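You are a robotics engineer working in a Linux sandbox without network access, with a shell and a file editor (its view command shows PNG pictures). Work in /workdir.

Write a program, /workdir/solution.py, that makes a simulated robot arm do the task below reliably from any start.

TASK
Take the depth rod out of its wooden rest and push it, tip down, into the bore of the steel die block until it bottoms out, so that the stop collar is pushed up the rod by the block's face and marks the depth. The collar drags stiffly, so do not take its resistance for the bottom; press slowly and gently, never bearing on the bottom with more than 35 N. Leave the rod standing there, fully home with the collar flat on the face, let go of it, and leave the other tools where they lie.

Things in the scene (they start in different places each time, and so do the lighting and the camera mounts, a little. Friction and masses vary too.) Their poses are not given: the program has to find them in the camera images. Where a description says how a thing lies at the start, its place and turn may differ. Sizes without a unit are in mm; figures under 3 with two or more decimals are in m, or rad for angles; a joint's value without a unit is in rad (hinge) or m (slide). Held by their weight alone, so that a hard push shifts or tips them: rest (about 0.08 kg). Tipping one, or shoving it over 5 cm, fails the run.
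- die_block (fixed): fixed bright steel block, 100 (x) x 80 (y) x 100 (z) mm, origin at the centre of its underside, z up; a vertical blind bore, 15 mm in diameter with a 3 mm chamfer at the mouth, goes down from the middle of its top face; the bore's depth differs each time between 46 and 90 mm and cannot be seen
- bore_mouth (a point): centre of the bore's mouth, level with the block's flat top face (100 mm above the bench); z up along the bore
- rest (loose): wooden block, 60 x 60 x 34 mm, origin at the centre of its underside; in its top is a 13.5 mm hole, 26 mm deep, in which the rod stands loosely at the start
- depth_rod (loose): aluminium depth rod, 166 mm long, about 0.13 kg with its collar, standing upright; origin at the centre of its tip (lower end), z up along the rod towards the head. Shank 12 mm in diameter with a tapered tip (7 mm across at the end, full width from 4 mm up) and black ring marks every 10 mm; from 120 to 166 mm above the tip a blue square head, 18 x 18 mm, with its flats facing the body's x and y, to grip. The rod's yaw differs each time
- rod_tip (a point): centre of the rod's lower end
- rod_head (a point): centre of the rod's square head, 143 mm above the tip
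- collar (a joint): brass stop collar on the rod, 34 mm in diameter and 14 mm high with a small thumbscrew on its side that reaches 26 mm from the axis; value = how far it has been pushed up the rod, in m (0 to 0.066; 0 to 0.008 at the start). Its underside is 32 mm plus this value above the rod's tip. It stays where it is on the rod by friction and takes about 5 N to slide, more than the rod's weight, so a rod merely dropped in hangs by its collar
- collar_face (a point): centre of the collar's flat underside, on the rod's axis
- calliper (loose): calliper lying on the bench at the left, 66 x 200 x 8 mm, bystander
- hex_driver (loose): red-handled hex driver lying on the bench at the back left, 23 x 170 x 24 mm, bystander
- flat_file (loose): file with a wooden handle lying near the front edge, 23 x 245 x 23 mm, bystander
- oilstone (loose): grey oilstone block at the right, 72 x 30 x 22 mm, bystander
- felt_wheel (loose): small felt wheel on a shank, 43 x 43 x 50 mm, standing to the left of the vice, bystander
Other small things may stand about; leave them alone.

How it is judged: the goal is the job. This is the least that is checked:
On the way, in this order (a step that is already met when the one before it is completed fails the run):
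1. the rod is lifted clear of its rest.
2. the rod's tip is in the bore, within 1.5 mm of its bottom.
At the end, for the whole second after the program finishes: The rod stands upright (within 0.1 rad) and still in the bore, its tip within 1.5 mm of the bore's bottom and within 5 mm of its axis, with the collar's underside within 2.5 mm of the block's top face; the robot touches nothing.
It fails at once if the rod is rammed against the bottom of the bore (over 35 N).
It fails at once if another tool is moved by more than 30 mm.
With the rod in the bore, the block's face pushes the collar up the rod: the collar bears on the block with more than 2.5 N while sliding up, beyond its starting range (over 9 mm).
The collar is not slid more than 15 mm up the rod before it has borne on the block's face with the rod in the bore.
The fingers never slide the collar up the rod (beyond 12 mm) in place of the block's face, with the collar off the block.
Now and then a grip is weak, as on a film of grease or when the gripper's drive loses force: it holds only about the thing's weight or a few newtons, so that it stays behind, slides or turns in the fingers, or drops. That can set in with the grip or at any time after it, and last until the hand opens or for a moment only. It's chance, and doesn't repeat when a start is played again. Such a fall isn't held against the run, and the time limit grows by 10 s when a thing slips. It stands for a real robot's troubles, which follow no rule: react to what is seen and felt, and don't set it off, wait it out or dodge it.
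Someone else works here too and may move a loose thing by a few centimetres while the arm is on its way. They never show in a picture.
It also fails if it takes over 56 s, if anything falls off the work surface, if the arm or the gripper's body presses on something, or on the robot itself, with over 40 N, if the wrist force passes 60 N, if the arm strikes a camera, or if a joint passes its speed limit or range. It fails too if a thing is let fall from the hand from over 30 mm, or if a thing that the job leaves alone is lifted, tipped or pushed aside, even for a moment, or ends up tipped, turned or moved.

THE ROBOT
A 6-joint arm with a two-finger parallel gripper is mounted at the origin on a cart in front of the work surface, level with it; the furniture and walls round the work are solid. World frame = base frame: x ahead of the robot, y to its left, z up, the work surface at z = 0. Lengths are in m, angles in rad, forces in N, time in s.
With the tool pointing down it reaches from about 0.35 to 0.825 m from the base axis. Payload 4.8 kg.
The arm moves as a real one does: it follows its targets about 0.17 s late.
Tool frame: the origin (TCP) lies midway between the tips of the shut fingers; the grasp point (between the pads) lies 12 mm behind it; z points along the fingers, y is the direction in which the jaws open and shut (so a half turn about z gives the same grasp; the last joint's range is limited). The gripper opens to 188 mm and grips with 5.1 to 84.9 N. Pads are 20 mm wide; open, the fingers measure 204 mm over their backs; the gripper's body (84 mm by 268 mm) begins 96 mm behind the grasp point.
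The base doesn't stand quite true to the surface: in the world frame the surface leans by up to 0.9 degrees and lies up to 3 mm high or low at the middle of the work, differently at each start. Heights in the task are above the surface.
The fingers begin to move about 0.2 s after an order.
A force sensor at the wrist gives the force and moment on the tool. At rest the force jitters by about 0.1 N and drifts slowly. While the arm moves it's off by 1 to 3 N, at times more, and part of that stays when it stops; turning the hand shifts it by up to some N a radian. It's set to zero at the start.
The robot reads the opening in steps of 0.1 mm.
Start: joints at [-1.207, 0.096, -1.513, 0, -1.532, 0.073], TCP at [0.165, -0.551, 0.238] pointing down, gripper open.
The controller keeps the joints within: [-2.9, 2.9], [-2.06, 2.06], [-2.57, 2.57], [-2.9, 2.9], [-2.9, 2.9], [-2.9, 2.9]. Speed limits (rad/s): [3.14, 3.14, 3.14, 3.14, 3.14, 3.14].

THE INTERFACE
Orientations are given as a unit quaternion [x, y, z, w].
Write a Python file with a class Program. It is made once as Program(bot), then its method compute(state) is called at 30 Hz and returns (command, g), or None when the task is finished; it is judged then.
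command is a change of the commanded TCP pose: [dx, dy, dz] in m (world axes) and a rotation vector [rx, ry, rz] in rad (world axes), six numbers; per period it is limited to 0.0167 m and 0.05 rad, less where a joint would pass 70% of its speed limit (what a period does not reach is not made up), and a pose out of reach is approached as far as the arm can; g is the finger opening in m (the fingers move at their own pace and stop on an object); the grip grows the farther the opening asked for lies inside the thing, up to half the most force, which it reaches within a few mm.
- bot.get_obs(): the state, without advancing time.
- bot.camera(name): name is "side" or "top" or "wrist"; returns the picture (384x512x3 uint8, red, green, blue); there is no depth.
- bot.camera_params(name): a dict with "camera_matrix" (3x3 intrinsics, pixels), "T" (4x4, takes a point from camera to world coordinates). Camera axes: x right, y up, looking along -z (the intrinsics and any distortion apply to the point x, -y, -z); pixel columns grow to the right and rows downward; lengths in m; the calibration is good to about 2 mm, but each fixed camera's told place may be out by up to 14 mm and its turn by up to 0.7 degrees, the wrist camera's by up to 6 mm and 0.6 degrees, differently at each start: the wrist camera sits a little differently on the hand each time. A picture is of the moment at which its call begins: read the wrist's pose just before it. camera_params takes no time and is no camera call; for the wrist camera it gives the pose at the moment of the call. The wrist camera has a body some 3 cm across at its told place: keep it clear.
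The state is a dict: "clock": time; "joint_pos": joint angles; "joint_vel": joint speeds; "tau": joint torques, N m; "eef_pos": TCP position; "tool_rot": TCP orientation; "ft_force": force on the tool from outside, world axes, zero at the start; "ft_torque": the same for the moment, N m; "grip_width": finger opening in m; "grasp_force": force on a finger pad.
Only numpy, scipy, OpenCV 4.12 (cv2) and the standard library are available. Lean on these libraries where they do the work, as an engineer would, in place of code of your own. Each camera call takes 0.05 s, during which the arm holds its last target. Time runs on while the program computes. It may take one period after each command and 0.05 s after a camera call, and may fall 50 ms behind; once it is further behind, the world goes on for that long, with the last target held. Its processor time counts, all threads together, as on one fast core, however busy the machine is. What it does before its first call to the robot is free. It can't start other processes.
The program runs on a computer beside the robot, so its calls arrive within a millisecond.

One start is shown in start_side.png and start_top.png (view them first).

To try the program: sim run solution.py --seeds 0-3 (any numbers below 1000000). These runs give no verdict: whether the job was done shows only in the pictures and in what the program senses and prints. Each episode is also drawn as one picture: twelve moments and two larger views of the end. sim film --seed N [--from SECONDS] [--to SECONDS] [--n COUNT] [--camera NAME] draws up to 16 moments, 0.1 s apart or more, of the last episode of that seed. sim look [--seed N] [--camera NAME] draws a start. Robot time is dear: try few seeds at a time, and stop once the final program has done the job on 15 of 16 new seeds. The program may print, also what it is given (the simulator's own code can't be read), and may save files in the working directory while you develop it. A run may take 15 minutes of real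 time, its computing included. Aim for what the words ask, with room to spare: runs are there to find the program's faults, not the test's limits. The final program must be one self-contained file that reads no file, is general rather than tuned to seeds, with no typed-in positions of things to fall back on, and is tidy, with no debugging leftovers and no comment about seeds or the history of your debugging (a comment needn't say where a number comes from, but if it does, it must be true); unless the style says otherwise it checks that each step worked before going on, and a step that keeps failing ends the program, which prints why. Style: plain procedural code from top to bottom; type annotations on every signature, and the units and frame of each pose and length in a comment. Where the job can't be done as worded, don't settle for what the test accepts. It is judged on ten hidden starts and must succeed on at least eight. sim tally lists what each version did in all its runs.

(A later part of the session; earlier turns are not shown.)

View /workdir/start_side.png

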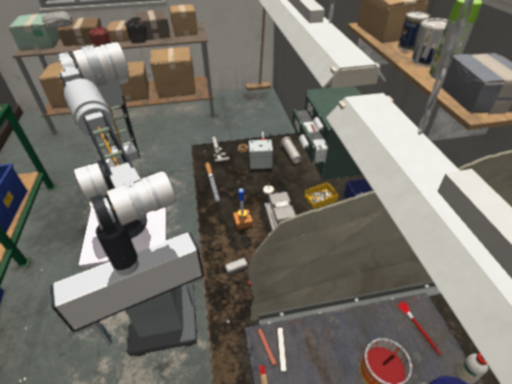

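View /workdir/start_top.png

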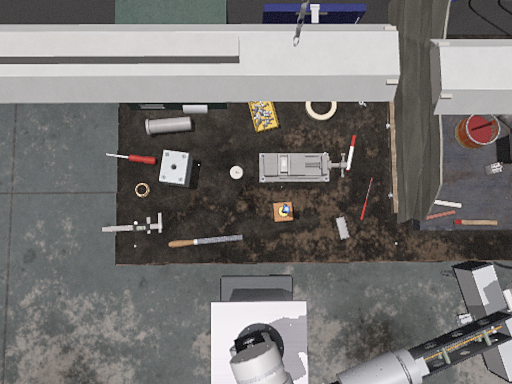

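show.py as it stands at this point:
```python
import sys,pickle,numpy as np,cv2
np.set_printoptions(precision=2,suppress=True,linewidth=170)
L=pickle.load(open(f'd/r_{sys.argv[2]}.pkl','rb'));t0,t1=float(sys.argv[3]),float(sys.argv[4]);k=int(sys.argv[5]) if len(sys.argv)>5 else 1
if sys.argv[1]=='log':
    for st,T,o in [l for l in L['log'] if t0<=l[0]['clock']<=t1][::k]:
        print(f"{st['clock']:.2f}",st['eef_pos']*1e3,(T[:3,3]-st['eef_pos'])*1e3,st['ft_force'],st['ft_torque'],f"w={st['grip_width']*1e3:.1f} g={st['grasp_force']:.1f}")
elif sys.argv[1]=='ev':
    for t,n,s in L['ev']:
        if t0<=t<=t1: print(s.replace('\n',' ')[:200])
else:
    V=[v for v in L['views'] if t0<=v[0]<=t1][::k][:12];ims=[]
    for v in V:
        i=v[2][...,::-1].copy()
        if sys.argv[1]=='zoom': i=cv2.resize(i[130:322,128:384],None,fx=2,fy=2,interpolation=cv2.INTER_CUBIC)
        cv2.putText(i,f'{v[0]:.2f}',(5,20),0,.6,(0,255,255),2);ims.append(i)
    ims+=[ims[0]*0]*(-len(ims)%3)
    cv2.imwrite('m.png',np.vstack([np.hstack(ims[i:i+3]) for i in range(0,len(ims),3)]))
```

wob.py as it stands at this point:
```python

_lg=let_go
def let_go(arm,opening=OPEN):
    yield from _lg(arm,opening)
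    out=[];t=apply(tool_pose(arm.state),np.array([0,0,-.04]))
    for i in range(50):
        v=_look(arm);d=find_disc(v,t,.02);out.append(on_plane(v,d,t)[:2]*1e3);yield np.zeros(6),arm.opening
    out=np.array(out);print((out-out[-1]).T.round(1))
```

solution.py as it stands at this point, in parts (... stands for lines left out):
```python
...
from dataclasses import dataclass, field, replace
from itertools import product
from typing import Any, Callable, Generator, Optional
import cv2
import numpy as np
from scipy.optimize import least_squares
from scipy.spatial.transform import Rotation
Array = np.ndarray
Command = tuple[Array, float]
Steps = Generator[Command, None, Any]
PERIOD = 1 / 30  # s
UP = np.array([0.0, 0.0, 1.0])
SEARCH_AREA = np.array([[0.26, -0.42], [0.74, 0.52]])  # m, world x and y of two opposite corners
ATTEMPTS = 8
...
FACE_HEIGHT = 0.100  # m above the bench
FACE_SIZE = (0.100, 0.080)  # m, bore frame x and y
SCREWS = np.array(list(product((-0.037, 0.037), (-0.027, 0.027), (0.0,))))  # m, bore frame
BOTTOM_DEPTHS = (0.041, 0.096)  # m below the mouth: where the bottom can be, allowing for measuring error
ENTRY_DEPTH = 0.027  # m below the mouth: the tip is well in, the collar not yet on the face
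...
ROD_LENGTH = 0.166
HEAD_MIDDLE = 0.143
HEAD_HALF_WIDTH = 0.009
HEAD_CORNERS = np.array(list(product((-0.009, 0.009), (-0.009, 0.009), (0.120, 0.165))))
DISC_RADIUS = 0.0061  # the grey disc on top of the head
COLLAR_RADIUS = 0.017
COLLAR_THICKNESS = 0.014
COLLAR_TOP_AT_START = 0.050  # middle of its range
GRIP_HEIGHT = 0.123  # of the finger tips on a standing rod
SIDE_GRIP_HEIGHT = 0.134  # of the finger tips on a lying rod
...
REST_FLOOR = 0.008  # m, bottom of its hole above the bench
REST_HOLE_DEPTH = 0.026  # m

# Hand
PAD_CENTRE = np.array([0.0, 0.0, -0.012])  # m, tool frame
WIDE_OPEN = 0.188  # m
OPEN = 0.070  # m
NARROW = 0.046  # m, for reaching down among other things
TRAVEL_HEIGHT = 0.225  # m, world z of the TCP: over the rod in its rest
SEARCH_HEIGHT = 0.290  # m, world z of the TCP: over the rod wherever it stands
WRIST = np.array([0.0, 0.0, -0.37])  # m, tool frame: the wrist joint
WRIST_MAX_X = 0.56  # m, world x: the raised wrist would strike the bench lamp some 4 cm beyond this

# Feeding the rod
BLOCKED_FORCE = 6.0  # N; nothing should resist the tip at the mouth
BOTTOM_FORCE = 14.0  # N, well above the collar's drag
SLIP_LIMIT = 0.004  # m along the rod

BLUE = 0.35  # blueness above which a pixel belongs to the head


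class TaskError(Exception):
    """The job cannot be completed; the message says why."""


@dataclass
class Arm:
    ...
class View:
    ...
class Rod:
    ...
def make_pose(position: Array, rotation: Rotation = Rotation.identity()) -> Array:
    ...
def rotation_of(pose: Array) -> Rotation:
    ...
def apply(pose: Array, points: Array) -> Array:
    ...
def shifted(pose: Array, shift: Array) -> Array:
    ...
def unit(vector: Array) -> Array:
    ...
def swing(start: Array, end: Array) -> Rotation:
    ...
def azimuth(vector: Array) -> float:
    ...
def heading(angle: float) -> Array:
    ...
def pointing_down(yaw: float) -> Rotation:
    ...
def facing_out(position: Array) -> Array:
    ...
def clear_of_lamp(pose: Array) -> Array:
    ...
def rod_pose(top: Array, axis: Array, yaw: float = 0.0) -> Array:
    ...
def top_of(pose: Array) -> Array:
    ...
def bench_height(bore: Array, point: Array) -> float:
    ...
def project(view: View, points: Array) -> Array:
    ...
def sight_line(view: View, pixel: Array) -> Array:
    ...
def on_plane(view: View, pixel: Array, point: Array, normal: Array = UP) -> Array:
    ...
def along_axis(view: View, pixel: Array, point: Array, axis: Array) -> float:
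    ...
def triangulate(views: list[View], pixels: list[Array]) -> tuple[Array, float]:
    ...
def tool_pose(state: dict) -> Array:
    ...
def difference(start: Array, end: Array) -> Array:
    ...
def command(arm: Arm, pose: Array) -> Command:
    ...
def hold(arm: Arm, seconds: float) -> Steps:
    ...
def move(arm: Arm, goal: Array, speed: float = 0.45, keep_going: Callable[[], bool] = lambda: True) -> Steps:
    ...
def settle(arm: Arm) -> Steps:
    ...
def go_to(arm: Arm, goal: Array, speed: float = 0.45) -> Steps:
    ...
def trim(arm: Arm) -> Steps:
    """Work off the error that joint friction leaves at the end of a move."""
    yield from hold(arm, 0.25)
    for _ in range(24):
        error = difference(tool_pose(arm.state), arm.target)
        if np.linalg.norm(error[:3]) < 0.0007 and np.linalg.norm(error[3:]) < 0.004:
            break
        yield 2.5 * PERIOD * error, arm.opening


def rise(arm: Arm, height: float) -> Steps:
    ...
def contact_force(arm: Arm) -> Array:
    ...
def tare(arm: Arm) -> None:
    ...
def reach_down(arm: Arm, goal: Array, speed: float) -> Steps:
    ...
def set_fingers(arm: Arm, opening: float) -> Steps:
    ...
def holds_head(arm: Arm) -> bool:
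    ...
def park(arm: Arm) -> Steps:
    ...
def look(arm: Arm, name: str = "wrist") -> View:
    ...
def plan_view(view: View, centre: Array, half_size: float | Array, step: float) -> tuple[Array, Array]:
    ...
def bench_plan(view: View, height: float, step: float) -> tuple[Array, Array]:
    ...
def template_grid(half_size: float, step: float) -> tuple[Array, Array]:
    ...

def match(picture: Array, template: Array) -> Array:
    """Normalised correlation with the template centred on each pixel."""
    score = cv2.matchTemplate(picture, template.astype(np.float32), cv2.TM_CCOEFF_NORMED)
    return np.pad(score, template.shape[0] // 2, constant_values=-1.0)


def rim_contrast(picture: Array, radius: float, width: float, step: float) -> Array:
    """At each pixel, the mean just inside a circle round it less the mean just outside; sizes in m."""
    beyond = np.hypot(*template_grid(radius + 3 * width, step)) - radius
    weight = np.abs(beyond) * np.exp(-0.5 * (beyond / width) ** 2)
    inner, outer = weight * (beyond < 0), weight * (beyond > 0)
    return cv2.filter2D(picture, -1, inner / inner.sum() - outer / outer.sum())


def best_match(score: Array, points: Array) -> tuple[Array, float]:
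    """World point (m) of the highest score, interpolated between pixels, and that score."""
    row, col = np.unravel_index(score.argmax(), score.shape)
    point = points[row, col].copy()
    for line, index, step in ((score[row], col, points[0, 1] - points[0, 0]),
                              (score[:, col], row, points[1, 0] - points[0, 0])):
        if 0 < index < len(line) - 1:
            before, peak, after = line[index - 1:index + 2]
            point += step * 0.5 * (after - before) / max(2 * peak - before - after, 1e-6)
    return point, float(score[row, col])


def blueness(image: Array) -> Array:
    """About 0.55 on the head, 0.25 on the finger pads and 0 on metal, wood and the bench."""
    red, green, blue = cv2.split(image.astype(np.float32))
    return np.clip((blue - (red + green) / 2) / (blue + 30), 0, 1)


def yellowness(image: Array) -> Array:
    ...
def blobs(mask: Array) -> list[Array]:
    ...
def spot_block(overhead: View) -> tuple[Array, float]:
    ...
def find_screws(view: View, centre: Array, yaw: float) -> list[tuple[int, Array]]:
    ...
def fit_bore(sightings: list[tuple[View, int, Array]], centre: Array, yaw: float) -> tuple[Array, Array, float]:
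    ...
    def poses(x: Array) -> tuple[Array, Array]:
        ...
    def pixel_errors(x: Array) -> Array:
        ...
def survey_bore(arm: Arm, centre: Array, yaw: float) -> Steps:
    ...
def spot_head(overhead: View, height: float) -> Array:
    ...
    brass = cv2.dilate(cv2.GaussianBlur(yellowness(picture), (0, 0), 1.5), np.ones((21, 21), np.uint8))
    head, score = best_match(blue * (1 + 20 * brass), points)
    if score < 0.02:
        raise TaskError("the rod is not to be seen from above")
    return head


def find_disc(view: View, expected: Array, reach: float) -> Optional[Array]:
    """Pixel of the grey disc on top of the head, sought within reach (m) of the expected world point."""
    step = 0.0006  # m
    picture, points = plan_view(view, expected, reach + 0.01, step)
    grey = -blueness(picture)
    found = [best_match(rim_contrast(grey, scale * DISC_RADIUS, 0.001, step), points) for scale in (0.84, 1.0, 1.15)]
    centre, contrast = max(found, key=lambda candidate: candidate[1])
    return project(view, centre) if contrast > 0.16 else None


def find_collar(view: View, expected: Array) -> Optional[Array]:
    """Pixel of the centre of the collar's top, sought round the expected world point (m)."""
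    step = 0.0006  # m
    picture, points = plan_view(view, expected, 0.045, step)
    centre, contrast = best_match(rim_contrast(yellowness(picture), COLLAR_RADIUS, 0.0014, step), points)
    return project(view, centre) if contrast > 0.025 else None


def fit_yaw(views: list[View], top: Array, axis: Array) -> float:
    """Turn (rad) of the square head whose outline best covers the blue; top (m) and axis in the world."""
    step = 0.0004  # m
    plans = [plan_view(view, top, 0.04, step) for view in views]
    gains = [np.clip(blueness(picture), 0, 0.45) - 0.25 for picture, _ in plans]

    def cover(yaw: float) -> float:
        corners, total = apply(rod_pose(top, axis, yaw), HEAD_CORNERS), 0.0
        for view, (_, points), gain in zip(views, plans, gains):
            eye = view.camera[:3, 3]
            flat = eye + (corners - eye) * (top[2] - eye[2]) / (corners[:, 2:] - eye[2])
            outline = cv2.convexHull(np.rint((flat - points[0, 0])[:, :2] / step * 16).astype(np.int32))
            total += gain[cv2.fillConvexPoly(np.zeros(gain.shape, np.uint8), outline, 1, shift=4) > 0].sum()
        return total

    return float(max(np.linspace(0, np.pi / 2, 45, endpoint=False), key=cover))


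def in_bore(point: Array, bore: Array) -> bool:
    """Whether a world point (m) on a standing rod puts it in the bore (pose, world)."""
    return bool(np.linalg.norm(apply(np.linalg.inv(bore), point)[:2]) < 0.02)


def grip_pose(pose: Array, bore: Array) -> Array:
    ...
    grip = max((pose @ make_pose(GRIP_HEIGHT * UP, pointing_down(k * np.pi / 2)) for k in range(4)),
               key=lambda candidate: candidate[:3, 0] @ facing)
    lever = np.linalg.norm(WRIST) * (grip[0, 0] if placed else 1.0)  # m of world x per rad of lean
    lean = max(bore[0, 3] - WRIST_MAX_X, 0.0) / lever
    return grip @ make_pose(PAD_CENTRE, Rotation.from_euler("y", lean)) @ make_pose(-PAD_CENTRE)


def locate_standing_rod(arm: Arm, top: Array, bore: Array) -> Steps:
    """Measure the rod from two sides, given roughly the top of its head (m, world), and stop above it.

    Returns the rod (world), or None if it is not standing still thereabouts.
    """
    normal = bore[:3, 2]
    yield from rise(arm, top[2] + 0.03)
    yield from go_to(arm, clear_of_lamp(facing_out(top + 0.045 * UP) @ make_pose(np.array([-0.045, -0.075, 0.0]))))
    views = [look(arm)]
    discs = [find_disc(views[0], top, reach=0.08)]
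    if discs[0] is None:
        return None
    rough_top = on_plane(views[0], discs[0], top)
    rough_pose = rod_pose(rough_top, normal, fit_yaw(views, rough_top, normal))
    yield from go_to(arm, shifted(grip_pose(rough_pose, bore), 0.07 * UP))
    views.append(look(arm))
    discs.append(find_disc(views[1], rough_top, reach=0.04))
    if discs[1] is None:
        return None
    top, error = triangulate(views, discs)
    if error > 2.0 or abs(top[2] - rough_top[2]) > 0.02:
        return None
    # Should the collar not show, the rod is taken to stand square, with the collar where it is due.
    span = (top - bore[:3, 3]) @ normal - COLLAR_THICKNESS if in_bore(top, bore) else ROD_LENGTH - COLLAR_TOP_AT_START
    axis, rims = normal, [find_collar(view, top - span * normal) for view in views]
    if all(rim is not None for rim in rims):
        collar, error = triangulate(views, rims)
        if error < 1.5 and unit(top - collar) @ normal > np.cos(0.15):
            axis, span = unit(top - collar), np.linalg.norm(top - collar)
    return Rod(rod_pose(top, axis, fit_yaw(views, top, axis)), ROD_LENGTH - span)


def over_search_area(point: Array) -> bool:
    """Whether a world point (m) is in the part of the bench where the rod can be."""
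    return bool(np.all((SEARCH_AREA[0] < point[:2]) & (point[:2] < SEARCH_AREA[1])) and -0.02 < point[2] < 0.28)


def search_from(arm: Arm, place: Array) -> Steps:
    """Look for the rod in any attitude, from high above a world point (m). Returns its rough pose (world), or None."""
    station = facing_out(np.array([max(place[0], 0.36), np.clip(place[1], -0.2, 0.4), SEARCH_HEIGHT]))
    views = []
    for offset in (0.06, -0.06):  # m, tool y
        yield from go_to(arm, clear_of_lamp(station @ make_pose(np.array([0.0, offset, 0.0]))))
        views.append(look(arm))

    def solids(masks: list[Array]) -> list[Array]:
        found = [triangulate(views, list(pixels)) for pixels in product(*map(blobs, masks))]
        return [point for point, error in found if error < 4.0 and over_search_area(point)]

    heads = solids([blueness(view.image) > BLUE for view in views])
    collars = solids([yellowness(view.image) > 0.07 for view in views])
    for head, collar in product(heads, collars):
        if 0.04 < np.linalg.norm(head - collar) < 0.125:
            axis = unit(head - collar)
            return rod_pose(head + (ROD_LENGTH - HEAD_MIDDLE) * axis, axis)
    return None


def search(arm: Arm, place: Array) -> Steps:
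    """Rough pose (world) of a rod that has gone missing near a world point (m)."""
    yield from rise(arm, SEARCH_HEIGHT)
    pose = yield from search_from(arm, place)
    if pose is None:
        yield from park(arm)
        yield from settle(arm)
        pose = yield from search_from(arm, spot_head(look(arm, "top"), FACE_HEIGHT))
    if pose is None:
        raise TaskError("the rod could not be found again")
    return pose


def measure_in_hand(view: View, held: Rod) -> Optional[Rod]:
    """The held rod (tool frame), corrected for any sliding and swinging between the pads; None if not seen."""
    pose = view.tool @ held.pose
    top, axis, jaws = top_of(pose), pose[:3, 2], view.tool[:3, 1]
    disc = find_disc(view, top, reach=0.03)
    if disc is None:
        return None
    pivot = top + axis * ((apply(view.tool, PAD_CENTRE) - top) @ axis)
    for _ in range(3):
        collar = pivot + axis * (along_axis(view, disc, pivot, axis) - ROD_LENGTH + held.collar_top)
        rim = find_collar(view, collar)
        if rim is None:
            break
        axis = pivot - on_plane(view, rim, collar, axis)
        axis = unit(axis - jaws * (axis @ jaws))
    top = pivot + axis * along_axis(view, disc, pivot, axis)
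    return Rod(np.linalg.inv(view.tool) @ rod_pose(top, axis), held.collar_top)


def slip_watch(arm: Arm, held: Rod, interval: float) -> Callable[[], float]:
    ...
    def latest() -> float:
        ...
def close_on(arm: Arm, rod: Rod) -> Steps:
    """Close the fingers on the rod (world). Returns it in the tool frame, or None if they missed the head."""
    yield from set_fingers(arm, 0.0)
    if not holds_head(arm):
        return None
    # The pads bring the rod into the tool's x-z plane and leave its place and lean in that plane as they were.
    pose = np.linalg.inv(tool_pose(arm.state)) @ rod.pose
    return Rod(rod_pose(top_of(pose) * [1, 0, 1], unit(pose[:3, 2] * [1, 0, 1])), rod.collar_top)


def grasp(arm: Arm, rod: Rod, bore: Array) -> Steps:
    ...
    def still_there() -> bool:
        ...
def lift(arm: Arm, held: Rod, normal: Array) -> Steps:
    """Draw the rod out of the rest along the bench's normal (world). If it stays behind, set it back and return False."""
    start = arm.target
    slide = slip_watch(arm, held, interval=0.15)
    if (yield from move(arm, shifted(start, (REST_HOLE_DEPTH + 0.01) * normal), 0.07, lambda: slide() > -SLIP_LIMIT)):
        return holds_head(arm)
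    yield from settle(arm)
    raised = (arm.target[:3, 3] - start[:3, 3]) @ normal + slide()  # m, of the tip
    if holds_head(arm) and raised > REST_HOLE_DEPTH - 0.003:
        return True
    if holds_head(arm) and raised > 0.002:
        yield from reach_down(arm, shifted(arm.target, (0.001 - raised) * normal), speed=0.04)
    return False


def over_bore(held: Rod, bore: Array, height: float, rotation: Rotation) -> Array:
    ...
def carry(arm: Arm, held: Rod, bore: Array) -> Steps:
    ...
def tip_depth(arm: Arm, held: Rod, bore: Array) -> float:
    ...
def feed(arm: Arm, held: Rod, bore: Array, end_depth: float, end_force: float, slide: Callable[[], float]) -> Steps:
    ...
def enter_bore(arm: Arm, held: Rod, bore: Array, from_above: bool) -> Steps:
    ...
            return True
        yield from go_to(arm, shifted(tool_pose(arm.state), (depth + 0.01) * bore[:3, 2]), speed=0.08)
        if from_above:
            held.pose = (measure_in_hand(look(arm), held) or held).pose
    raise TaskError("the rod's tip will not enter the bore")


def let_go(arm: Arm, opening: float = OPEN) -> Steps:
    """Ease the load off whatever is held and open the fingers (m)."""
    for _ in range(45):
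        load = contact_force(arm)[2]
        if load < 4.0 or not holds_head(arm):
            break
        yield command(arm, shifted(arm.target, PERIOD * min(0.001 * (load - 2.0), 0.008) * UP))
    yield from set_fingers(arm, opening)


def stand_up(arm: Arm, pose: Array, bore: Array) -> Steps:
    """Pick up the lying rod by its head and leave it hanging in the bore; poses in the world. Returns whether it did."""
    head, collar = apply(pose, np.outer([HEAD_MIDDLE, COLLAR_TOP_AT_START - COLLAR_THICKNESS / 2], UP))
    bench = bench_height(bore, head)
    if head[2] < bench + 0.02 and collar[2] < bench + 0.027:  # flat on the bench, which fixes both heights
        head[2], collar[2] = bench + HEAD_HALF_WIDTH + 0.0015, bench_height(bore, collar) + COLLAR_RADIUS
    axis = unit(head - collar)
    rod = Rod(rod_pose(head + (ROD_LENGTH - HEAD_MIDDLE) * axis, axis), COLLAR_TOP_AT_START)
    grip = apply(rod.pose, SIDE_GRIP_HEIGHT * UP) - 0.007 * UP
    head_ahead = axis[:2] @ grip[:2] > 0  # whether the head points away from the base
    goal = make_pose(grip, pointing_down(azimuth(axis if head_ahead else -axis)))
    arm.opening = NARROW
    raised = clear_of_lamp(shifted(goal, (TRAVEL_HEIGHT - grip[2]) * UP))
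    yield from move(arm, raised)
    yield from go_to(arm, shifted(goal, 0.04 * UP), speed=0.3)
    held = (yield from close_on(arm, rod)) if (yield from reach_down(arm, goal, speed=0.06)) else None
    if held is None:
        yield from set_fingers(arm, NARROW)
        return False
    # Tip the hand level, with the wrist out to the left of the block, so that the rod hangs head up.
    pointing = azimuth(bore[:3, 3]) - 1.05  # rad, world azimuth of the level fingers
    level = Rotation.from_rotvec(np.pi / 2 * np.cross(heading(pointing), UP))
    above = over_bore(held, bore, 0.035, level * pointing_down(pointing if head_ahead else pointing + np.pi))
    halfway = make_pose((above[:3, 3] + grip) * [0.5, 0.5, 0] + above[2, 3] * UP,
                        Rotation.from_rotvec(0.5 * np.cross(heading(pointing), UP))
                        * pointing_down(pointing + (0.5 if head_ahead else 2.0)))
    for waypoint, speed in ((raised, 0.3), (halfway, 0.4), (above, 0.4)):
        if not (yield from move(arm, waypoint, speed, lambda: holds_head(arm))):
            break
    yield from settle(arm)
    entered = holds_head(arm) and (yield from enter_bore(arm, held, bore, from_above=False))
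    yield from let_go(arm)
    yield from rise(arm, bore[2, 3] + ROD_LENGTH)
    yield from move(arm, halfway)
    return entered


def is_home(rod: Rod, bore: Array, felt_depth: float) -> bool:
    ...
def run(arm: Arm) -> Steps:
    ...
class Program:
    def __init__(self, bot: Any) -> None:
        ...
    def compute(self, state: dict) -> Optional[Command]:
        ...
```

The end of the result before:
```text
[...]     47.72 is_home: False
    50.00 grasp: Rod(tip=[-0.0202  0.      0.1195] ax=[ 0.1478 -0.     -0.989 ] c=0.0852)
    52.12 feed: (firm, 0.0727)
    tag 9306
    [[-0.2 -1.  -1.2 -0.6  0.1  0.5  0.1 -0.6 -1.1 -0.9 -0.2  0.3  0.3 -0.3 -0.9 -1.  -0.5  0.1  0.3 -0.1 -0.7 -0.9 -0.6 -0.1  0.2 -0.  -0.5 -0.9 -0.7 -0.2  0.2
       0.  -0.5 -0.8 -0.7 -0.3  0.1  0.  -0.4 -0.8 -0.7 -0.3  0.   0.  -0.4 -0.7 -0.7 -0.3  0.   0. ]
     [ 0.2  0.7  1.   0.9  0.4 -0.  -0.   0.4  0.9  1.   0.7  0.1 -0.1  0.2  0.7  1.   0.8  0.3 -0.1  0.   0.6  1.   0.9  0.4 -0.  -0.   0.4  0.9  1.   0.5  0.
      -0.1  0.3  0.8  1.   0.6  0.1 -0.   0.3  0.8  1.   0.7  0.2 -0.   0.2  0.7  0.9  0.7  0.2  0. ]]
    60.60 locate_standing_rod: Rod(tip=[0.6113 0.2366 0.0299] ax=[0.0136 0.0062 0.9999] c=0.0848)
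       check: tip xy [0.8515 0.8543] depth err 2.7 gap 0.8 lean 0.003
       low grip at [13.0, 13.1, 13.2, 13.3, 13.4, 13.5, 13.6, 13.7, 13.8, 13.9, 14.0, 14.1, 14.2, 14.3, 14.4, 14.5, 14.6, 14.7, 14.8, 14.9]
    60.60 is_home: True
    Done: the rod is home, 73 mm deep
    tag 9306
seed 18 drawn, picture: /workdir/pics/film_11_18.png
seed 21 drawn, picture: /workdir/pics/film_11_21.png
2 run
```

```bash
cd /workdir; python show.py ev 9306 8 24.1 | grep -v find_disc; python show.py log 9306 12.6 15.4 4; python - <<'E'
import pickle,cv2,numpy as np
from solution import *
V=pickle.load(open('d/r_9306.pkl','rb'))['views'];ims=[];ys=[]
for v in [v for v in V if 8<v[0]<10.1 or 19<v[0]<21.8 or 23.9<v[0]<24.1][:5]:
    w=View(*v[2:]);x,y=project(w,np.array([.44,.025,.1])).astype(int)
    c=w.image[y-60:y+60,x-45:x+45];f=lambda i:cv2.resize(i,None,fx=3.5,fy=3.5,interpolation=0)
    ims.append(f(c[...,::-1]));ys.append(f(np.dstack([(yellowness(c)*1700).astype(np.uint8)]*3)))
    x,y=project(w,np.array([.44,.025,.06])).astype(int);print(w.image[y-12,x-24:x+24:3].tolist())
cv2.imwrite('m.png',np.vstack([np.hstack(ims),np.hstack(ys)]))
E
```

View /workdir/m.png

```text
9.98 triangulate: ([0.446  0.0239 0.1781], 0.0305)
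9.98 find_collar: [310.1026  99.6696]
9.98 find_collar: [244.2704 197.4713]
9.98 triangulate: ([0.4473 0.0284 0.014 ], 10.0949)
9.98 locate_standing_rod: Rod(tip=[0.4442 0.0229 0.0121] ax=[0.0103 0.0059 0.9999] c=0.0500)
12.25 reach_down: True
12.87 close_on: Rod(tip=[-0.0186 -0.      0.1216] ax=[ 0.1418  0.     -0.9899] c=0.0500)
12.87 find_collar: [244.2399 213.0832]
12.87 find_collar: [244.2587 213.082 ]
12.87 find_collar: [244.2521 213.072 ]
12.87 measure_in_hand: Rod(tip=[-0.0185  0.      0.1189] ax=[ 0.1437 -0.     -0.9896] c=0.0500)
12.87 grasp: Rod(tip=[-0.0185  0.      0.1189] ax=[ 0.1437 -0.     -0.9896] c=0.0500)
14.90 reach_down: True
14.90 lift: False
21.78 triangulate: ([0.4365 0.0306 0.1774], 0.1613)
21.78 find_collar: [343.8797 110.4386]
21.78 find_collar: [254.765  192.7193]
21.78 triangulate: ([0.4593 0.0283 0.1508], 6.0517)
21.78 locate_standing_rod: Rod(tip=[0.4348 0.0296 0.0114] ax=[0.0103 0.0059 0.9999] c=0.0500)
23.38 reach_down: True
24.00 close_on: Rod(tip=[-0.0199  0.      0.1215] ax=[ 0.1454  0.     -0.9894] c=0.0500)
24.00 find_collar: [245.3883 204.8977]
24.00 find_collar: [245.4359 204.4362]
24.00 find_collar: [245.4417 204.4583]
24.00 measure_in_hand: Rod(tip=[-0.0119 -0.      0.1296] ax=[ 0.082  -0.     -0.9966] c=0.0500)
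24.00 grasp: Rod(tip=[-0.0119 -0.      0.1296] ax=[ 0.082  -0.     -0.9966] c=0.0500)
12.60 [446.93  22.72 135.  ] [0.27 1.24 0.18] [ 0.17  0.48 -1.45] [ 0.02  0.18 -0.03] w=55.0 g=0.0
12.73 [446.87  22.63 135.  ] [0.33 1.32 0.18] [ 0.04  0.57 -1.32] [ 0.02  0.19 -0.02] w=24.0 g=0.0
12.87 [446.88  22.55 135.02] [0.32 1.4  0.15] [-0.12  0.25 -1.29] [-0.02  0.21 -0.02] w=17.8 g=42.4
13.15 [446.58  22.66 134.98] [0.64 1.31 2.42] [ 0.12  0.86 -1.1 ] [0.14 0.16 0.01] w=18.0 g=8.2
13.33 [444.43  22.34 134.8 ] [2.86 1.66 8.73] [ 0.02  0.66 -2.38] [0.12 0.19 0.01] w=18.0 g=8.2
13.52 [445.35  22.47 141.4 ] [ 2.02  1.59 10.64] [-0.31  0.73 -2.93] [0.11 0.2  0.01] w=18.0 g=8.2
13.75 [446.64  22.66 153.51] [0.8  1.43 5.23] [ 0.01  0.48 -2.43] [ 0.14  0.22 -0.01] w=18.0 g=8.2
13.88 [447.11  22.72 157.65] [0.33 1.37 1.09] [-0.14  0.19 -1.96] [0.12 0.22 0.02] w=18.0 g=8.2
14.07 [447.    22.7  158.47] [ 0.01  0.   -0.37] [-0.06  0.23 -2.45] [0.11 0.21 0.01] w=18.0 g=8.2
14.20 [447.02  22.71 158.53] [-0.05 -0.03 -3.9 ] [-0.02  0.24 -2.17] [ 0.11  0.21 -0.  ] w=18.0 g=8.2
14.33 [448.15  22.84 158.64] [-1.22 -0.19 -8.2 ] [-0.07  0.2  -1.92] [0.12 0.22 0.  ] w=18.0 g=8.2
14.47 [448.68  22.96 155.82] [-1.75 -0.31 -6.05] [ 0.16  0.72 -0.94] [0.16 0.2  0.02] w=18.0 g=8.2
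14.60 [448.05  22.86 153.5 ] [-1.12 -0.21 -3.74] [-0.21  0.94 -0.6 ] [ 0.17  0.21 -0.  ] w=18.0 g=8.2
14.73 [447.55  22.78 151.84] [-0.62 -0.12 -2.07] [-0.26  0.4  -0.83] [0.18 0.17 0.01] w=18.0 g=8.2
14.87 [447.16  22.73 150.6 ] [-0.24 -0.07 -0.84] [-0.37  1.23 -0.31] [0.2  0.17 0.  ] w=18.0 g=8.2
15.00 [446.88  22.57 149.71] [0.04 0.09 0.05] [-0.21  0.63 -0.59] [ 0.19  0.18 -0.03] w=18.0 g=8.2
15.13 [446.73  22.42 149.27] [0.2  0.24 0.49] [-0.3   0.47 -1.35] [ 0.03  0.16 -0.  ] w=20.7 g=0.0
15.27 [446.61  22.36 149.08] [0.31 0.3  0.69] [-0.18  0.44 -1.65] [ 0.04  0.18 -0.  ] w=48.0 g=0.0
15.40 [446.61  22.34 149.06] [0.32 0.31 0.71] [-0.07  0.21 -1.48] [ 0.02  0.16 -0.01] w=68.2 g=0.0
[[255, 247, 170], [241, 179, 107], [236, 169, 100], [209, 168, 115], [255, 255, 216], [255, 255, 228], [255, 255, 230], [255, 255, 227], [255, 255, 207], [255, 254, 177], [255, 255, 195], [255, 255, 221], [255, 255, 227], [255, 255, 228], [255, 255, 211], [255, 245, 182]]
[[210, 138, 76], [219, 147, 81], [247, 186, 104], [184, 119, 69], [250, 227, 109], [255, 255, 163], [255, 255, 161], [255, 255, 161], [255, 254, 152], [255, 252, 145], [255, 253, 149], [255, 254, 157], [255, 254, 154], [255, 255, 165], [255, 252, 144], [251, 207, 132]]
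[[255, 250, 180], [244, 185, 111], [234, 165, 98], [203, 159, 127], [255, 255, 182], [255, 255, 213], [255, 255, 218], [255, 255, 214], [255, 255, 207], [255, 255, 209], [255, 255, 214], [255, 255, 209], [255, 255, 218], [255, 255, 210], [255, 251, 185], [255, 251, 182]]
[[240, 173, 97], [238, 169, 95], [195, 128, 75], [182, 123, 72], [254, 239, 125], [255, 254, 158], [255, 254, 152], [255, 254, 158], [255, 254, 153], [255, 254, 150], [255, 254, 153], [255, 254, 156], [255, 254, 159], [255, 254, 157], [235, 194, 139], [254, 218, 128]]
[[255, 254, 154], [255, 255, 158], [255, 254, 155], [255, 254, 154], [255, 252, 144], [253, 237, 134], [251, 232, 132], [255, 250, 139], [255, 254, 150], [255, 254, 155], [255, 255, 161], [255, 255, 161], [254, 243, 133], [249, 203, 136], [254, 215, 127], [254, 218, 129]]
```

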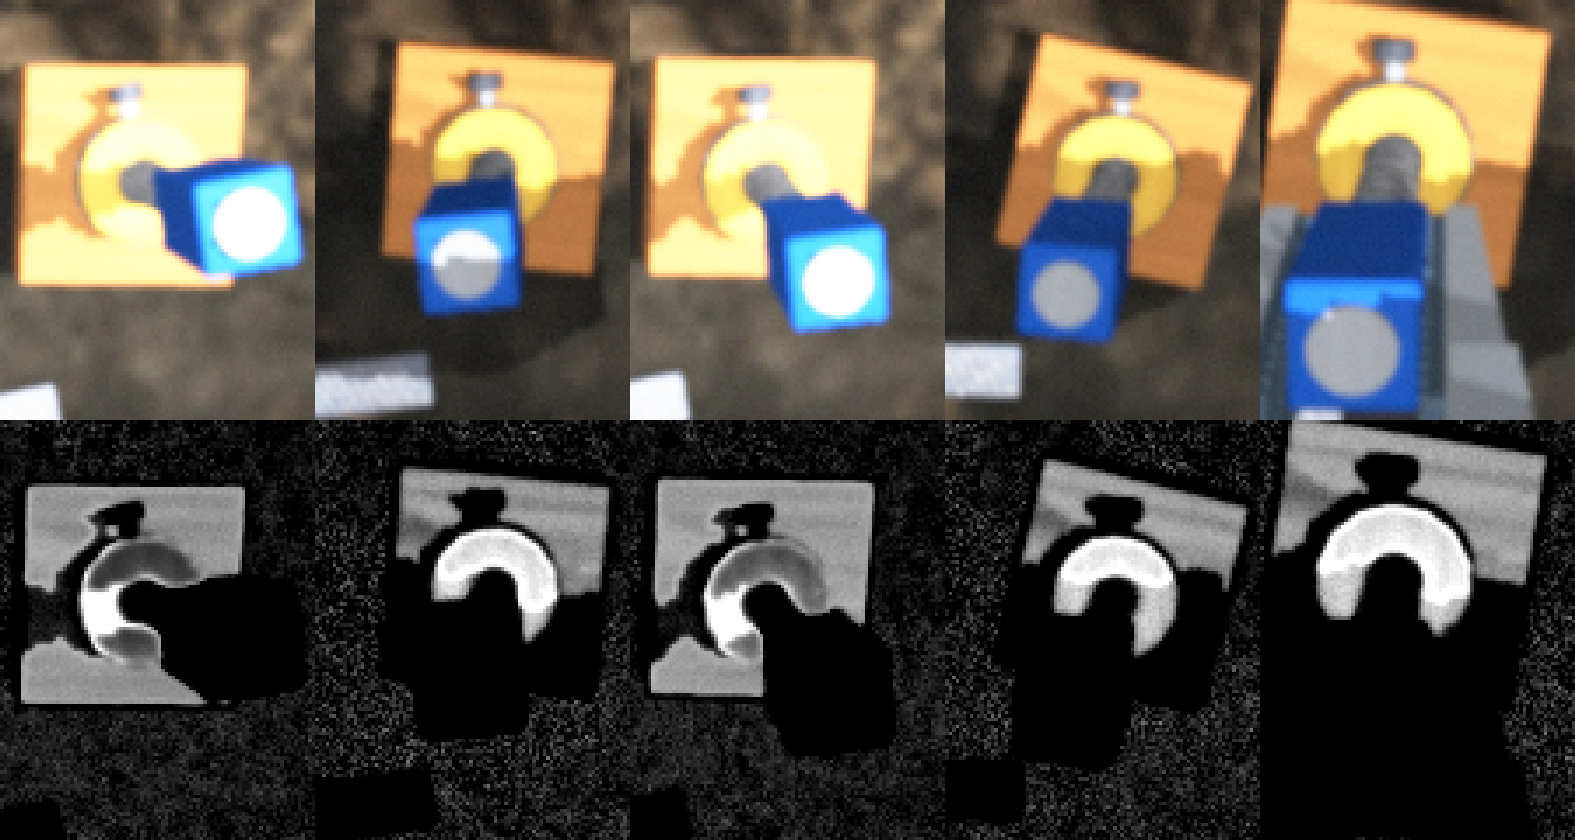

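```bash
cd /workdir; python - <<'E'
s=open('solution.py').read()
def rep(a,b,n=1):
    global s
    assert s.count(a)==n,(a,s.count(a)); s=s.replace(a,b)
def swap(a,b,new):
    global s
    s=s[:s.index(a)]+new+s[s.index(b):]
swap("def find_disc(","def in_bore(",'''def find_disc(view: View, expected: Array, reach: float) -> Optional[Array]:
    """Pixel of the grey disc on top of the head, sought within reach (m) of the expected world point."""
    radii = DISC_RADIUS * np.array([0.84, 1.0, 1.15])  # it looks smaller or larger if lower or higher than expected
    pixel, contrast = find_circle(view, lambda picture: -blueness(picture), expected, reach, radii, edge=0.001)
    return pixel if contrast > 0.16 else None


def find_collar(view: View, expected: Array, reach: float) -> tuple[Array, float]:
    """Pixel of the middle of the collar's top within reach (m) of the expected world point, and its rim's contrast."""
    return find_circle(view, yellowness, expected, reach, np.array([COLLAR_RADIUS]), edge=0.0014)


def best_covering(views: list[View], poses: list[Array]) -> Array:
    """Of several rod poses (world), the one whose head best covers the blue in the pictures."""
    gains = [np.clip(blueness(view.image), 0, 0.45) - 0.25 for view in views]

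    def cover(pose: Array) -> float:
        total = 0.0
        for view, gain in zip(views, gains):
            outline = cv2.convexHull(np.rint(project(view, apply(pose, HEAD_CORNERS)) * 16).astype(np.int32))
            mask = cv2.fillConvexPoly(np.zeros(gain.shape, np.uint8), outline, 255, cv2.LINE_AA, shift=4)
            total += cv2.sumElems(cv2.multiply(gain, mask, dtype=cv2.CV_32F))[0]
        return total

    return max(poses, key=cover)


def fit_turn(views: list[View], top: Array, axis: Array) -> Array:
    """Rod pose with this top (m) and axis, all world, and the flats of its head turned as in the pictures."""
    return best_covering(views, [rod_pose(top, axis, yaw) for yaw in np.linspace(0, np.pi / 2, 45, endpoint=False)])


''')
swap("def rim_contrast(","def best_match(","")
rep("def blueness(",'''def find_circle(view: View, shade: Callable[[Array], Array], expected: Array, reach: float,
                radii: Array, edge: float) -> tuple[Array, float]:
    """Find the level circle whose shade most exceeds that round it, within reach of the expected world point.

    Tries each of the radii with an edge of the given width; all in m. Returns the centre pixel and the contrast.
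    """
    step = 0.0006  # m
    picture, points = plan_view(view, expected, reach + radii.max() + 3 * edge, step)
    shades, too_far = shade(picture), np.linalg.norm(points - expected, axis=2) > reach
    found = []
    for radius in radii:
        beyond = np.hypot(*template_grid(radius + 3 * edge, step)) - radius
        weight = np.abs(beyond) * np.exp(-0.5 * (beyond / edge) ** 2)
        inner, outer = weight * (beyond < 0), weight * (beyond > 0)
        contrast = cv2.filter2D(shades, -1, inner / inner.sum() - outer / outer.sum())
        found.append(best_match(np.where(too_far, -1.0, contrast), points))
    centre, contrast = max(found, key=lambda candidate: candidate[1])
    return project(view, centre), contrast


def blueness(''')
rep("""    rough_pose = rod_pose(rough_top, normal, fit_yaw(views, rough_top, normal))
    yield from go_to(arm, shifted(grip_pose(rough_pose, bore), 0.07 * UP))
""","""    yield from go_to(arm, shifted(grip_pose(fit_turn(views, rough_top, normal), bore), 0.07 * UP))
""")
swap("    # Should the collar not show","def over_search_area",'''    span = (top - bore[:3, 3]) @ normal - COLLAR_THICKNESS if in_bore(top, bore) else ROD_LENGTH - COLLAR_TOP_AT_START
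    collar = locate_collar(views, top - span * normal)
    return Rod(fit_turn(views, top, unit(top - collar)), ROD_LENGTH - np.linalg.norm(top - collar))


''')
rep("def locate_standing_rod(",'''def locate_collar(views: list[View], expected: Array) -> Array:
    """Middle of the collar's top (m, world) near the expected point, from two views.

    If glare spoils one view, the other is used with the expected height; if it spoils both, the expected point stands.
    """
    pixels, contrasts = zip(*[find_collar(view, expected, reach=0.017) for view in views])
    if min(contrasts) > RIM_CONTRAST:
        collar, error = triangulate(views, list(pixels))
        if error < 1.5 and abs(collar[2] - expected[2]) < 0.015:
            return collar
    best = int(np.argmax(contrasts))
    return on_plane(views[best], pixels[best], expected) if contrasts[best] > RIM_CONTRAST else expected


def locate_standing_rod(''')
rep("""belongs to the head
""","""belongs to the head
RIM_CONTRAST = 0.03  # yellowness by which the collar must stand out to be trusted
""")
swap("    for head, collar in product(heads, collars):","def search(",'''    poses = [rod_pose(head + (ROD_LENGTH - HEAD_MIDDLE) * unit(head - collar), unit(head - collar))
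             for head, collar in product(heads, collars) if 0.04 < np.linalg.norm(head - collar) < 0.125]
    return best_covering(views, poses) if poses else None


''')
rep("""        rim = find_collar(view, collar)
        if rim is None:
            break
        axis = pivot - on_plane(view, rim, collar, axis)""","""        pixel, contrast = find_collar(view, collar, reach=0.025)
        if contrast < RIM_CONTRAST:
            break
        axis = pivot - on_plane(view, pixel, collar, axis)""")
rep("< 0.0007 and np.linalg.norm(error[3:]) < 0.004","< 0.0012 and np.linalg.norm(error[3:]) < 0.006")
rep("def park(",'''def grips_firmly(arm: Arm) -> bool:
    return holds_head(arm) and arm.state["grasp_force"] > FIRM_GRIP


def park(''')
rep("""TRAVEL_HEIGHT =""","""FIRM_GRIP = 25.0  # N on a pad; a sound grip gives about 42
TRAVEL_HEIGHT =""")
rep('''or None if they missed the head."""
    yield from set_fingers(arm, 0.0)
    if not holds_head(arm):''','''or None if the grip is not sound."""
    yield from set_fingers(arm, 0.0)
    if not grips_firmly(arm):''')
rep("""(world). If it stays behind, set it back and return False.""","""(world). If the grip fails, set it back and return False.""")
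rep("""    if (yield from move(arm, shifted(start, (REST_HOLE_DEPTH + 0.01) * normal), 0.07, lambda: slide() > -SLIP_LIMIT)):
""","""    clear = shifted(start, (REST_HOLE_DEPTH + 0.01) * normal)
    if (yield from move(arm, clear, 0.07, lambda: grips_firmly(arm) and slide() > -SLIP_LIMIT)):
""")
swap("def let_go(","def stand_up(",'''def let_go(arm: Arm) -> Steps:
    """Stop pushing and ease the fingers open, so that the rod is not left rocking."""
    yield from move(arm, tool_pose(arm.state))
    if holds_head(arm):
        for opening in arm.state["grip_width"] + np.linspace(-0.003, 0.003, 36):  # m
            arm.opening = opening
            yield from hold(arm, PERIOD)
    yield from set_fingers(arm, OPEN)


''')
open('solution.py','w').write(s)
E
sed -i 's/def let_go(arm,opening=OPEN)/def let_go(arm)/; s/_lg(arm,opening)/_lg(arm)/; s/range(50)/range(16)/' wob.py
cat solution.py hooks.py wob.py > dbg.py; sim run dbg.py --seeds 18,21 | tee out.txt;  t=$(grep -m1 -o "feed: (firm" -B0 out.txt); python show.py log 2022 23.5 27.5 2
```

```text
seed 18: ran (32.86 s, 0.19 s of it while the program computed)
  peaks (forces smoothed over 0.04 s; joint_speed as a share of its limit): {'wrist_N': 14.25, 'joint_speed': 0.56}
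  printed:
    6.38 survey_bore: P([0.3934 0.1583 0.1021] z=[-0.0077 -0.0047  1.    ])
    9.78 locate_standing_rod: Rod(tip=[ 0.4162 -0.1483  0.0096] ax=[-0.0013  0.0007  1.    ] c=0.0470)
    12.03 grasp: Rod(tip=[-0.0003  0.      0.1239] ax=[ 0.0006 -0.     -1.    ] c=0.0470)
    13.37 lift: True
    15.62 carry: Rod(tip=[ 0.0003 -0.      0.1243] ax=[-0.0038  0.     -1.    ] c=0.0470)
    19.92 feed: (reached, 0.0274)
    19.92 enter_bore: True
    25.50 feed: (firm, 0.0632)
    [[ 0.4 -0.1  0.   0.8  1.6  1.8  1.4  0.5 -0.1  0.   0.8  1.5  1.7  1.3  0.5  0. ]
     [ 0.1 -0.1  0.   0.2  0.5  0.6  0.5  0.2 -0.   0.   0.2  0.5  0.6  0.4  0.2  0. ]]
    31.38 locate_standing_rod: Rod(tip=[0.3944 0.1588 0.039 ] ax=[-0.0077 -0.0039  1.    ] c=0.0749)
       check: tip xy [-0.4066 -0.3797] depth err 0.1 gap -2.2 lean 0.001
       low grip at []
    31.38 is_home: True
    Done: the rod is home, 63 mm deep
    tag 2022
seed 21: ran (42.46 s, 0.24 s of it while the program computed)
  peaks (forces smoothed over 0.04 s; joint_speed as a share of its limit): {'wrist_N': 14.53, 'joint_speed': 0.4}
  printed:
    7.05 survey_bore: P([0.6132 0.2374 0.0999] z=[0.0103 0.0059 0.9999])
    9.98 locate_standing_rod: Rod(tip=[0.4443 0.0226 0.0122] ax=[0.0101 0.0081 0.9999] c=0.0500)
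    12.70 grasp: Rod(tip=[-0.0191 -0.      0.1195] ax=[ 0.1441  0.     -0.9896] c=0.0500)
    13.10 lift: False
    [[-0.3 -0.   0.1  0.2  0.1 -0.1 -0.3 -0.5 -0.6 -0.5 -0.3 -0.1  0.1  0.2  0.1  0. ]
     [-1.1 -1.2 -1.  -0.6 -0.2  0.1  0.2  0.  -0.3 -0.7 -1.  -1.1 -1.  -0.7 -0.3  0. ]]
    Trying again: the rod stayed behind in its rest
    18.67 locate_standing_rod: Rod(tip=[0.4443 0.0222 0.012 ] ax=[0.0099 0.0046 0.9999] c=0.0500)
    20.94 grasp: Rod(tip=[-0.0191 -0.      0.1199] ax=[ 0.1451 -0.     -0.9894] c=0.0500)
    22.27 lift: True
    24.39 carry: Rod(tip=[-0.0194 -0.      0.12  ] ax=[ 0.1465  0.     -0.9892] c=0.0500)
    28.69 feed: (reached, 0.0272)
    28.69 enter_bore: True
    35.27 feed: (firm, 0.0705)
    [[ 1.3  0.7  0.1 -0.1  0.4  1.1  1.2  0.8  0.2 -0.   0.3  1.   1.2  0.9  0.3  0. ]
     [ 0.7  0.4  0.1 -0.   0.2  0.5  0.6  0.5  0.1 -0.   0.1  0.5  0.6  0.5  0.2  0. ]]
    40.99 locate_standing_rod: Rod(tip=[0.6123 0.2372 0.0285] ax=[0.0103 0.0056 0.9999] c=0.0849)
       check: tip xy [ 0.178  -0.1052] depth err -0.8 gap -0.4 lean 0.000
       low grip at [12.8, 12.9, 13.0, 13.1, 13.2, 13.3, 13.4]
    40.99 is_home: True
    Done: the rod is home, 71 mm deep
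    tag 9306
seed 18 drawn, picture: /workdir/pics/film_13_18.png
seed 21 drawn, picture: /workdir/pics/film_13_21.png
2 run
23.50 [392.85 157.53 170.53] [-0.28 -0.42 -1.77] [0.42 0.18 2.46] [ 0.08 -0.21  0.02] w=17.8 g=42.4
23.57 [392.86 157.54 170.16] [-0.29 -0.43 -2.22] [0.67 0.15 2.61] [ 0.08 -0.19  0.02] w=17.8 g=42.4
23.63 [392.88 157.53 169.7 ] [-0.3  -0.42 -2.23] [0.51 0.08 2.82] [ 0.07 -0.2   0.02] w=17.8 g=42.4
23.75 [392.88 157.55 168.79] [-0.3  -0.44 -1.79] [ 0.82 -0.12  2.55] [ 0.09 -0.22  0.01] w=17.8 g=42.4
23.82 [392.88 157.55 168.42] [-0.29 -0.43 -2.23] [ 0.69 -0.28  2.57] [ 0.09 -0.19  0.01] w=17.8 g=42.4
23.88 [392.9  157.54 167.95] [-0.3  -0.42 -2.23] [ 0.97 -0.22  2.4 ] [ 0.09 -0.2   0.01] w=17.8 g=42.4
24.00 [392.91 157.56 167.05] [-0.31 -0.44 -1.8 ] [ 1.04 -0.07  2.39] [ 0.09 -0.21  0.02] w=17.8 g=42.4
24.07 [392.91 157.56 166.69] [-0.31 -0.43 -2.25] [ 0.86 -0.24  2.65] [ 0.09 -0.21  0.01] w=17.8 g=42.4
24.13 [392.93 157.56 166.2 ] [-0.32 -0.43 -2.23] [ 0.77 -0.11  2.7 ] [ 0.09 -0.23 -0.  ] w=17.8 g=42.4
24.25 [392.93 157.55 165.3 ] [-0.31 -0.42 -1.8 ] [0.77 0.08 2.4 ] [ 0.1  -0.24  0.  ] w=17.8 g=42.4
24.32 [392.84 157.55 164.91] [-0.23 -0.42 -2.22] [0.65 0.11 2.6 ] [ 0.09 -0.16 -0.  ] w=17.8 g=42.4
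24.38 [392.86 157.55 164.42] [-0.24 -0.41 -2.2 ] [ 0.86 -0.02  2.48] [ 0.09 -0.17  0.02] w=17.8 g=42.4
24.50 [392.88 157.55 163.52] [-0.25 -0.41 -1.77] [ 0.73 -0.18  2.75] [ 0.09 -0.16  0.01] w=17.8 g=42.4
24.57 [392.9  157.56 163.27] [-0.27 -0.41 -2.33] [0.38 0.08 3.41] [ 0.07 -0.08  0.01] w=17.8 g=42.4
24.63 [392.94 157.56 163.24] [-0.3  -0.42 -2.77] [-0.33 -0.16  6.64] [0.05 0.08 0.01] w=17.8 g=42.4
24.75 [392.95 157.56 163.18] [-0.31 -0.41 -3.12] [-0.29 -0.07  9.67] [ 0.09  0.13 -0.  ] w=17.8 g=42.4
24.82 [392.94 157.53 163.17] [-0.3  -0.38 -3.55] [-0.39 -0.01 10.61] [0.13 0.14 0.01] w=17.8 g=42.4
24.88 [392.95 157.52 163.16] [-0.3  -0.37 -3.72] [-0.45  0.   11.88] [0.15 0.14 0.  ] w=17.8 g=42.5
25.00 [392.95 157.52 163.14] [-0.3  -0.37 -3.81] [-0.46  0.11 13.34] [0.17 0.16 0.  ] w=17.8 g=42.5
25.07 [392.94 157.52 163.12] [-0.29 -0.37 -3.87] [-0.28  0.17 13.76] [0.16 0.16 0.  ] w=17.8 g=42.5
25.13 [392.96 157.52 163.14] [-0.32 -0.37 -3.9 ] [-0.39  0.21 14.01] [0.16 0.16 0.01] w=17.8 g=42.4
25.25 [392.94 157.51 163.12] [-0.3  -0.36 -3.88] [-0.41  0.26 14.14] [0.18 0.16 0.  ] w=17.8 g=42.4
25.32 [392.95 157.52 163.13] [-0.31 -0.37 -3.89] [-0.5   0.33 14.31] [0.19 0.16 0.  ] w=17.8 g=42.4
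25.38 [392.95 157.52 163.12] [-0.31 -0.37 -3.87] [-0.46  0.16 14.24] [0.18 0.16 0.  ] w=17.8 g=42.4
25.50 [392.95 157.52 163.13] [-0.31 -0.37 -3.87] [-0.41  0.23 14.28] [0.19 0.16 0.01] w=17.8 g=42.5
25.57 [392.95 157.51 163.11] [-0.24 -0.29 -3.12] [-0.41  0.24 14.32] [ 0.19  0.16 -0.01] w=17.8 g=42.4
25.63 [392.95 157.51 163.13] [-0.12 -0.14 -1.5 ] [-0.51  0.24 14.32] [0.17 0.16 0.  ] w=17.8 g=42.4
25.70 [392.95 157.51 163.12] [-0.01 -0.01 -0.18] [-0.33  0.24 14.38] [ 0.19  0.15 -0.  ] w=17.8 g=42.4
25.77 [392.95 157.51 163.13] [ 0.    0.01 -0.  ] [-0.42  0.27 14.28] [0.18 0.17 0.  ] w=17.8 g=42.4
25.83 [392.92 157.5  163.11] [0.03 0.02 0.02] [-0.29  0.4  14.22] [0.22 0.12 0.01] w=17.8 g=42.4
25.90 [392.95 157.52 163.12] [0.01 0.   0.01] [-0.24  0.37 14.16] [ 0.22  0.1  -0.  ] w=17.8 g=42.4
25.97 [392.96 157.52 163.13] [-0.  0. -0.] [-0.3   0.25 14.05] [ 0.2   0.11 -0.01] w=17.8 g=42.4
26.03 [392.95 157.51 163.13] [ 0.01  0.01 -0.  ] [-0.21  0.35 14.19] [ 0.2   0.11 -0.01] w=17.8 g=42.4
26.10 [392.95 157.51 163.12] [0.   0.01 0.01] [-0.21  0.43 14.15] [0.21 0.11 0.  ] w=17.8 g=42.4
26.17 [392.96 157.55 162.69] [-0.01 -0.03  0.45] [-0.19 -0.51  4.13] [0.01 0.   0.  ] w=17.9 g=31.8
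26.23 [391.92 157.51 161.51] [1.03 0.01 1.62] [-0.15 -0.13 -2.16] [0.07 0.05 0.  ] w=18.0 g=5.2
26.30 [392.   157.64 161.45] [ 0.96 -0.12  1.69] [ 0.1  -0.4  -2.01] [-0.03 -0.01 -0.  ] w=18.0 g=4.2
26.37 [392.14 157.82 161.76] [ 0.81 -0.3   1.37] [ 0.29 -0.75 -1.45] [ 0.02 -0.01  0.  ] w=17.8 g=41.1
26.43 [392.27 158.05 161.43] [ 0.69 -0.53  1.7 ] [-0.12 -0.53 -3.36] [0.03 0.08 0.  ] w=17.9 g=29.4
26.50 [392.45 158.17 161.56] [ 0.5  -0.65  1.57] [ 1.11  0.41 -2.97] [ 0.1  -0.13  0.01] w=17.9 g=17.2
26.57 [392.06 158.03 161.56] [ 0.89 -0.51  1.57] [-0.56 -0.72 -2.78] [0.01 0.04 0.  ] w=18.0 g=5.0
26.63 [392.28 158.13 161.66] [ 0.67 -0.61  1.47] [-0.32 -0.63 -1.75] [0.02 0.   0.03] w=18.1 g=0.0
26.70 [392.55 158.29 162.  ] [ 0.41 -0.77  1.13] [-0.54 -0.7  -1.56] [0.03 0.02 0.01] w=18.4 g=0.0
26.77 [392.92 158.48 162.43] [ 0.04 -0.96  0.7 ] [-0.35 -0.39 -1.37] [0.04 0.01 0.01] w=18.7 g=0.0
26.83 [393.15 158.61 162.76] [-0.2  -1.08  0.38] [-0.2  -0.22 -1.57] [0.04 0.01 0.02] w=19.0 g=0.0
26.90 [393.31 158.7  162.97] [-0.36 -1.18  0.16] [-0.18 -0.06 -1.45] [0.03 0.01 0.01] w=19.4 g=0.0
26.97 [393.43 158.76 163.11] [-0.47 -1.24  0.02] [-0.13 -0.08 -1.44] [0.03 0.01 0.02] w=19.8 g=0.0
27.03 [393.5  158.79 163.21] [-0.54 -1.26 -0.08] [-0.27 -0.07 -1.41] [0.04 0.03 0.01] w=20.1 g=0.0
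27.10 [393.56 158.82 163.28] [-0.6  -1.3  -0.15] [-0.29 -0.16 -1.46] [0.04 0.01 0.  ] w=20.5 g=0.0
27.17 [393.61 158.84 163.35] [-0.65 -1.32 -0.21] [-0.2  -0.16 -1.51] [0.04 0.01 0.01] w=23.5 g=0.0
27.23 [393.74 158.62 163.41] [-0.78 -1.1  -0.28] [-0.17 -0.26 -1.82] [0.   0.01 0.01] w=35.7 g=0.0
27.30 [393.78 158.59 163.43] [-0.82 -1.06 -0.3 ] [-0.4  -0.16 -1.72] [0.04 0.02 0.  ] w=50.9 g=0.0
27.37 [393.83 158.56 163.53] [-0.88 -1.04 -0.4 ] [-0.12 -0.03 -1.95] [0.04 0.   0.01] w=64.5 g=0.0
27.43 [393.99 158.58 163.82] [-1.03 -1.06 -0.69] [-0.07 -0.07 -1.5 ] [0.03 0.01 0.01] w=68.6 g=0.0
27.50 [393.97 158.58 163.9 ] [-1.01 -1.06 -0.76] [-0.18 -0.26 -1.69] [0.03 0.01 0.01] w=69.7 g=0.0
```

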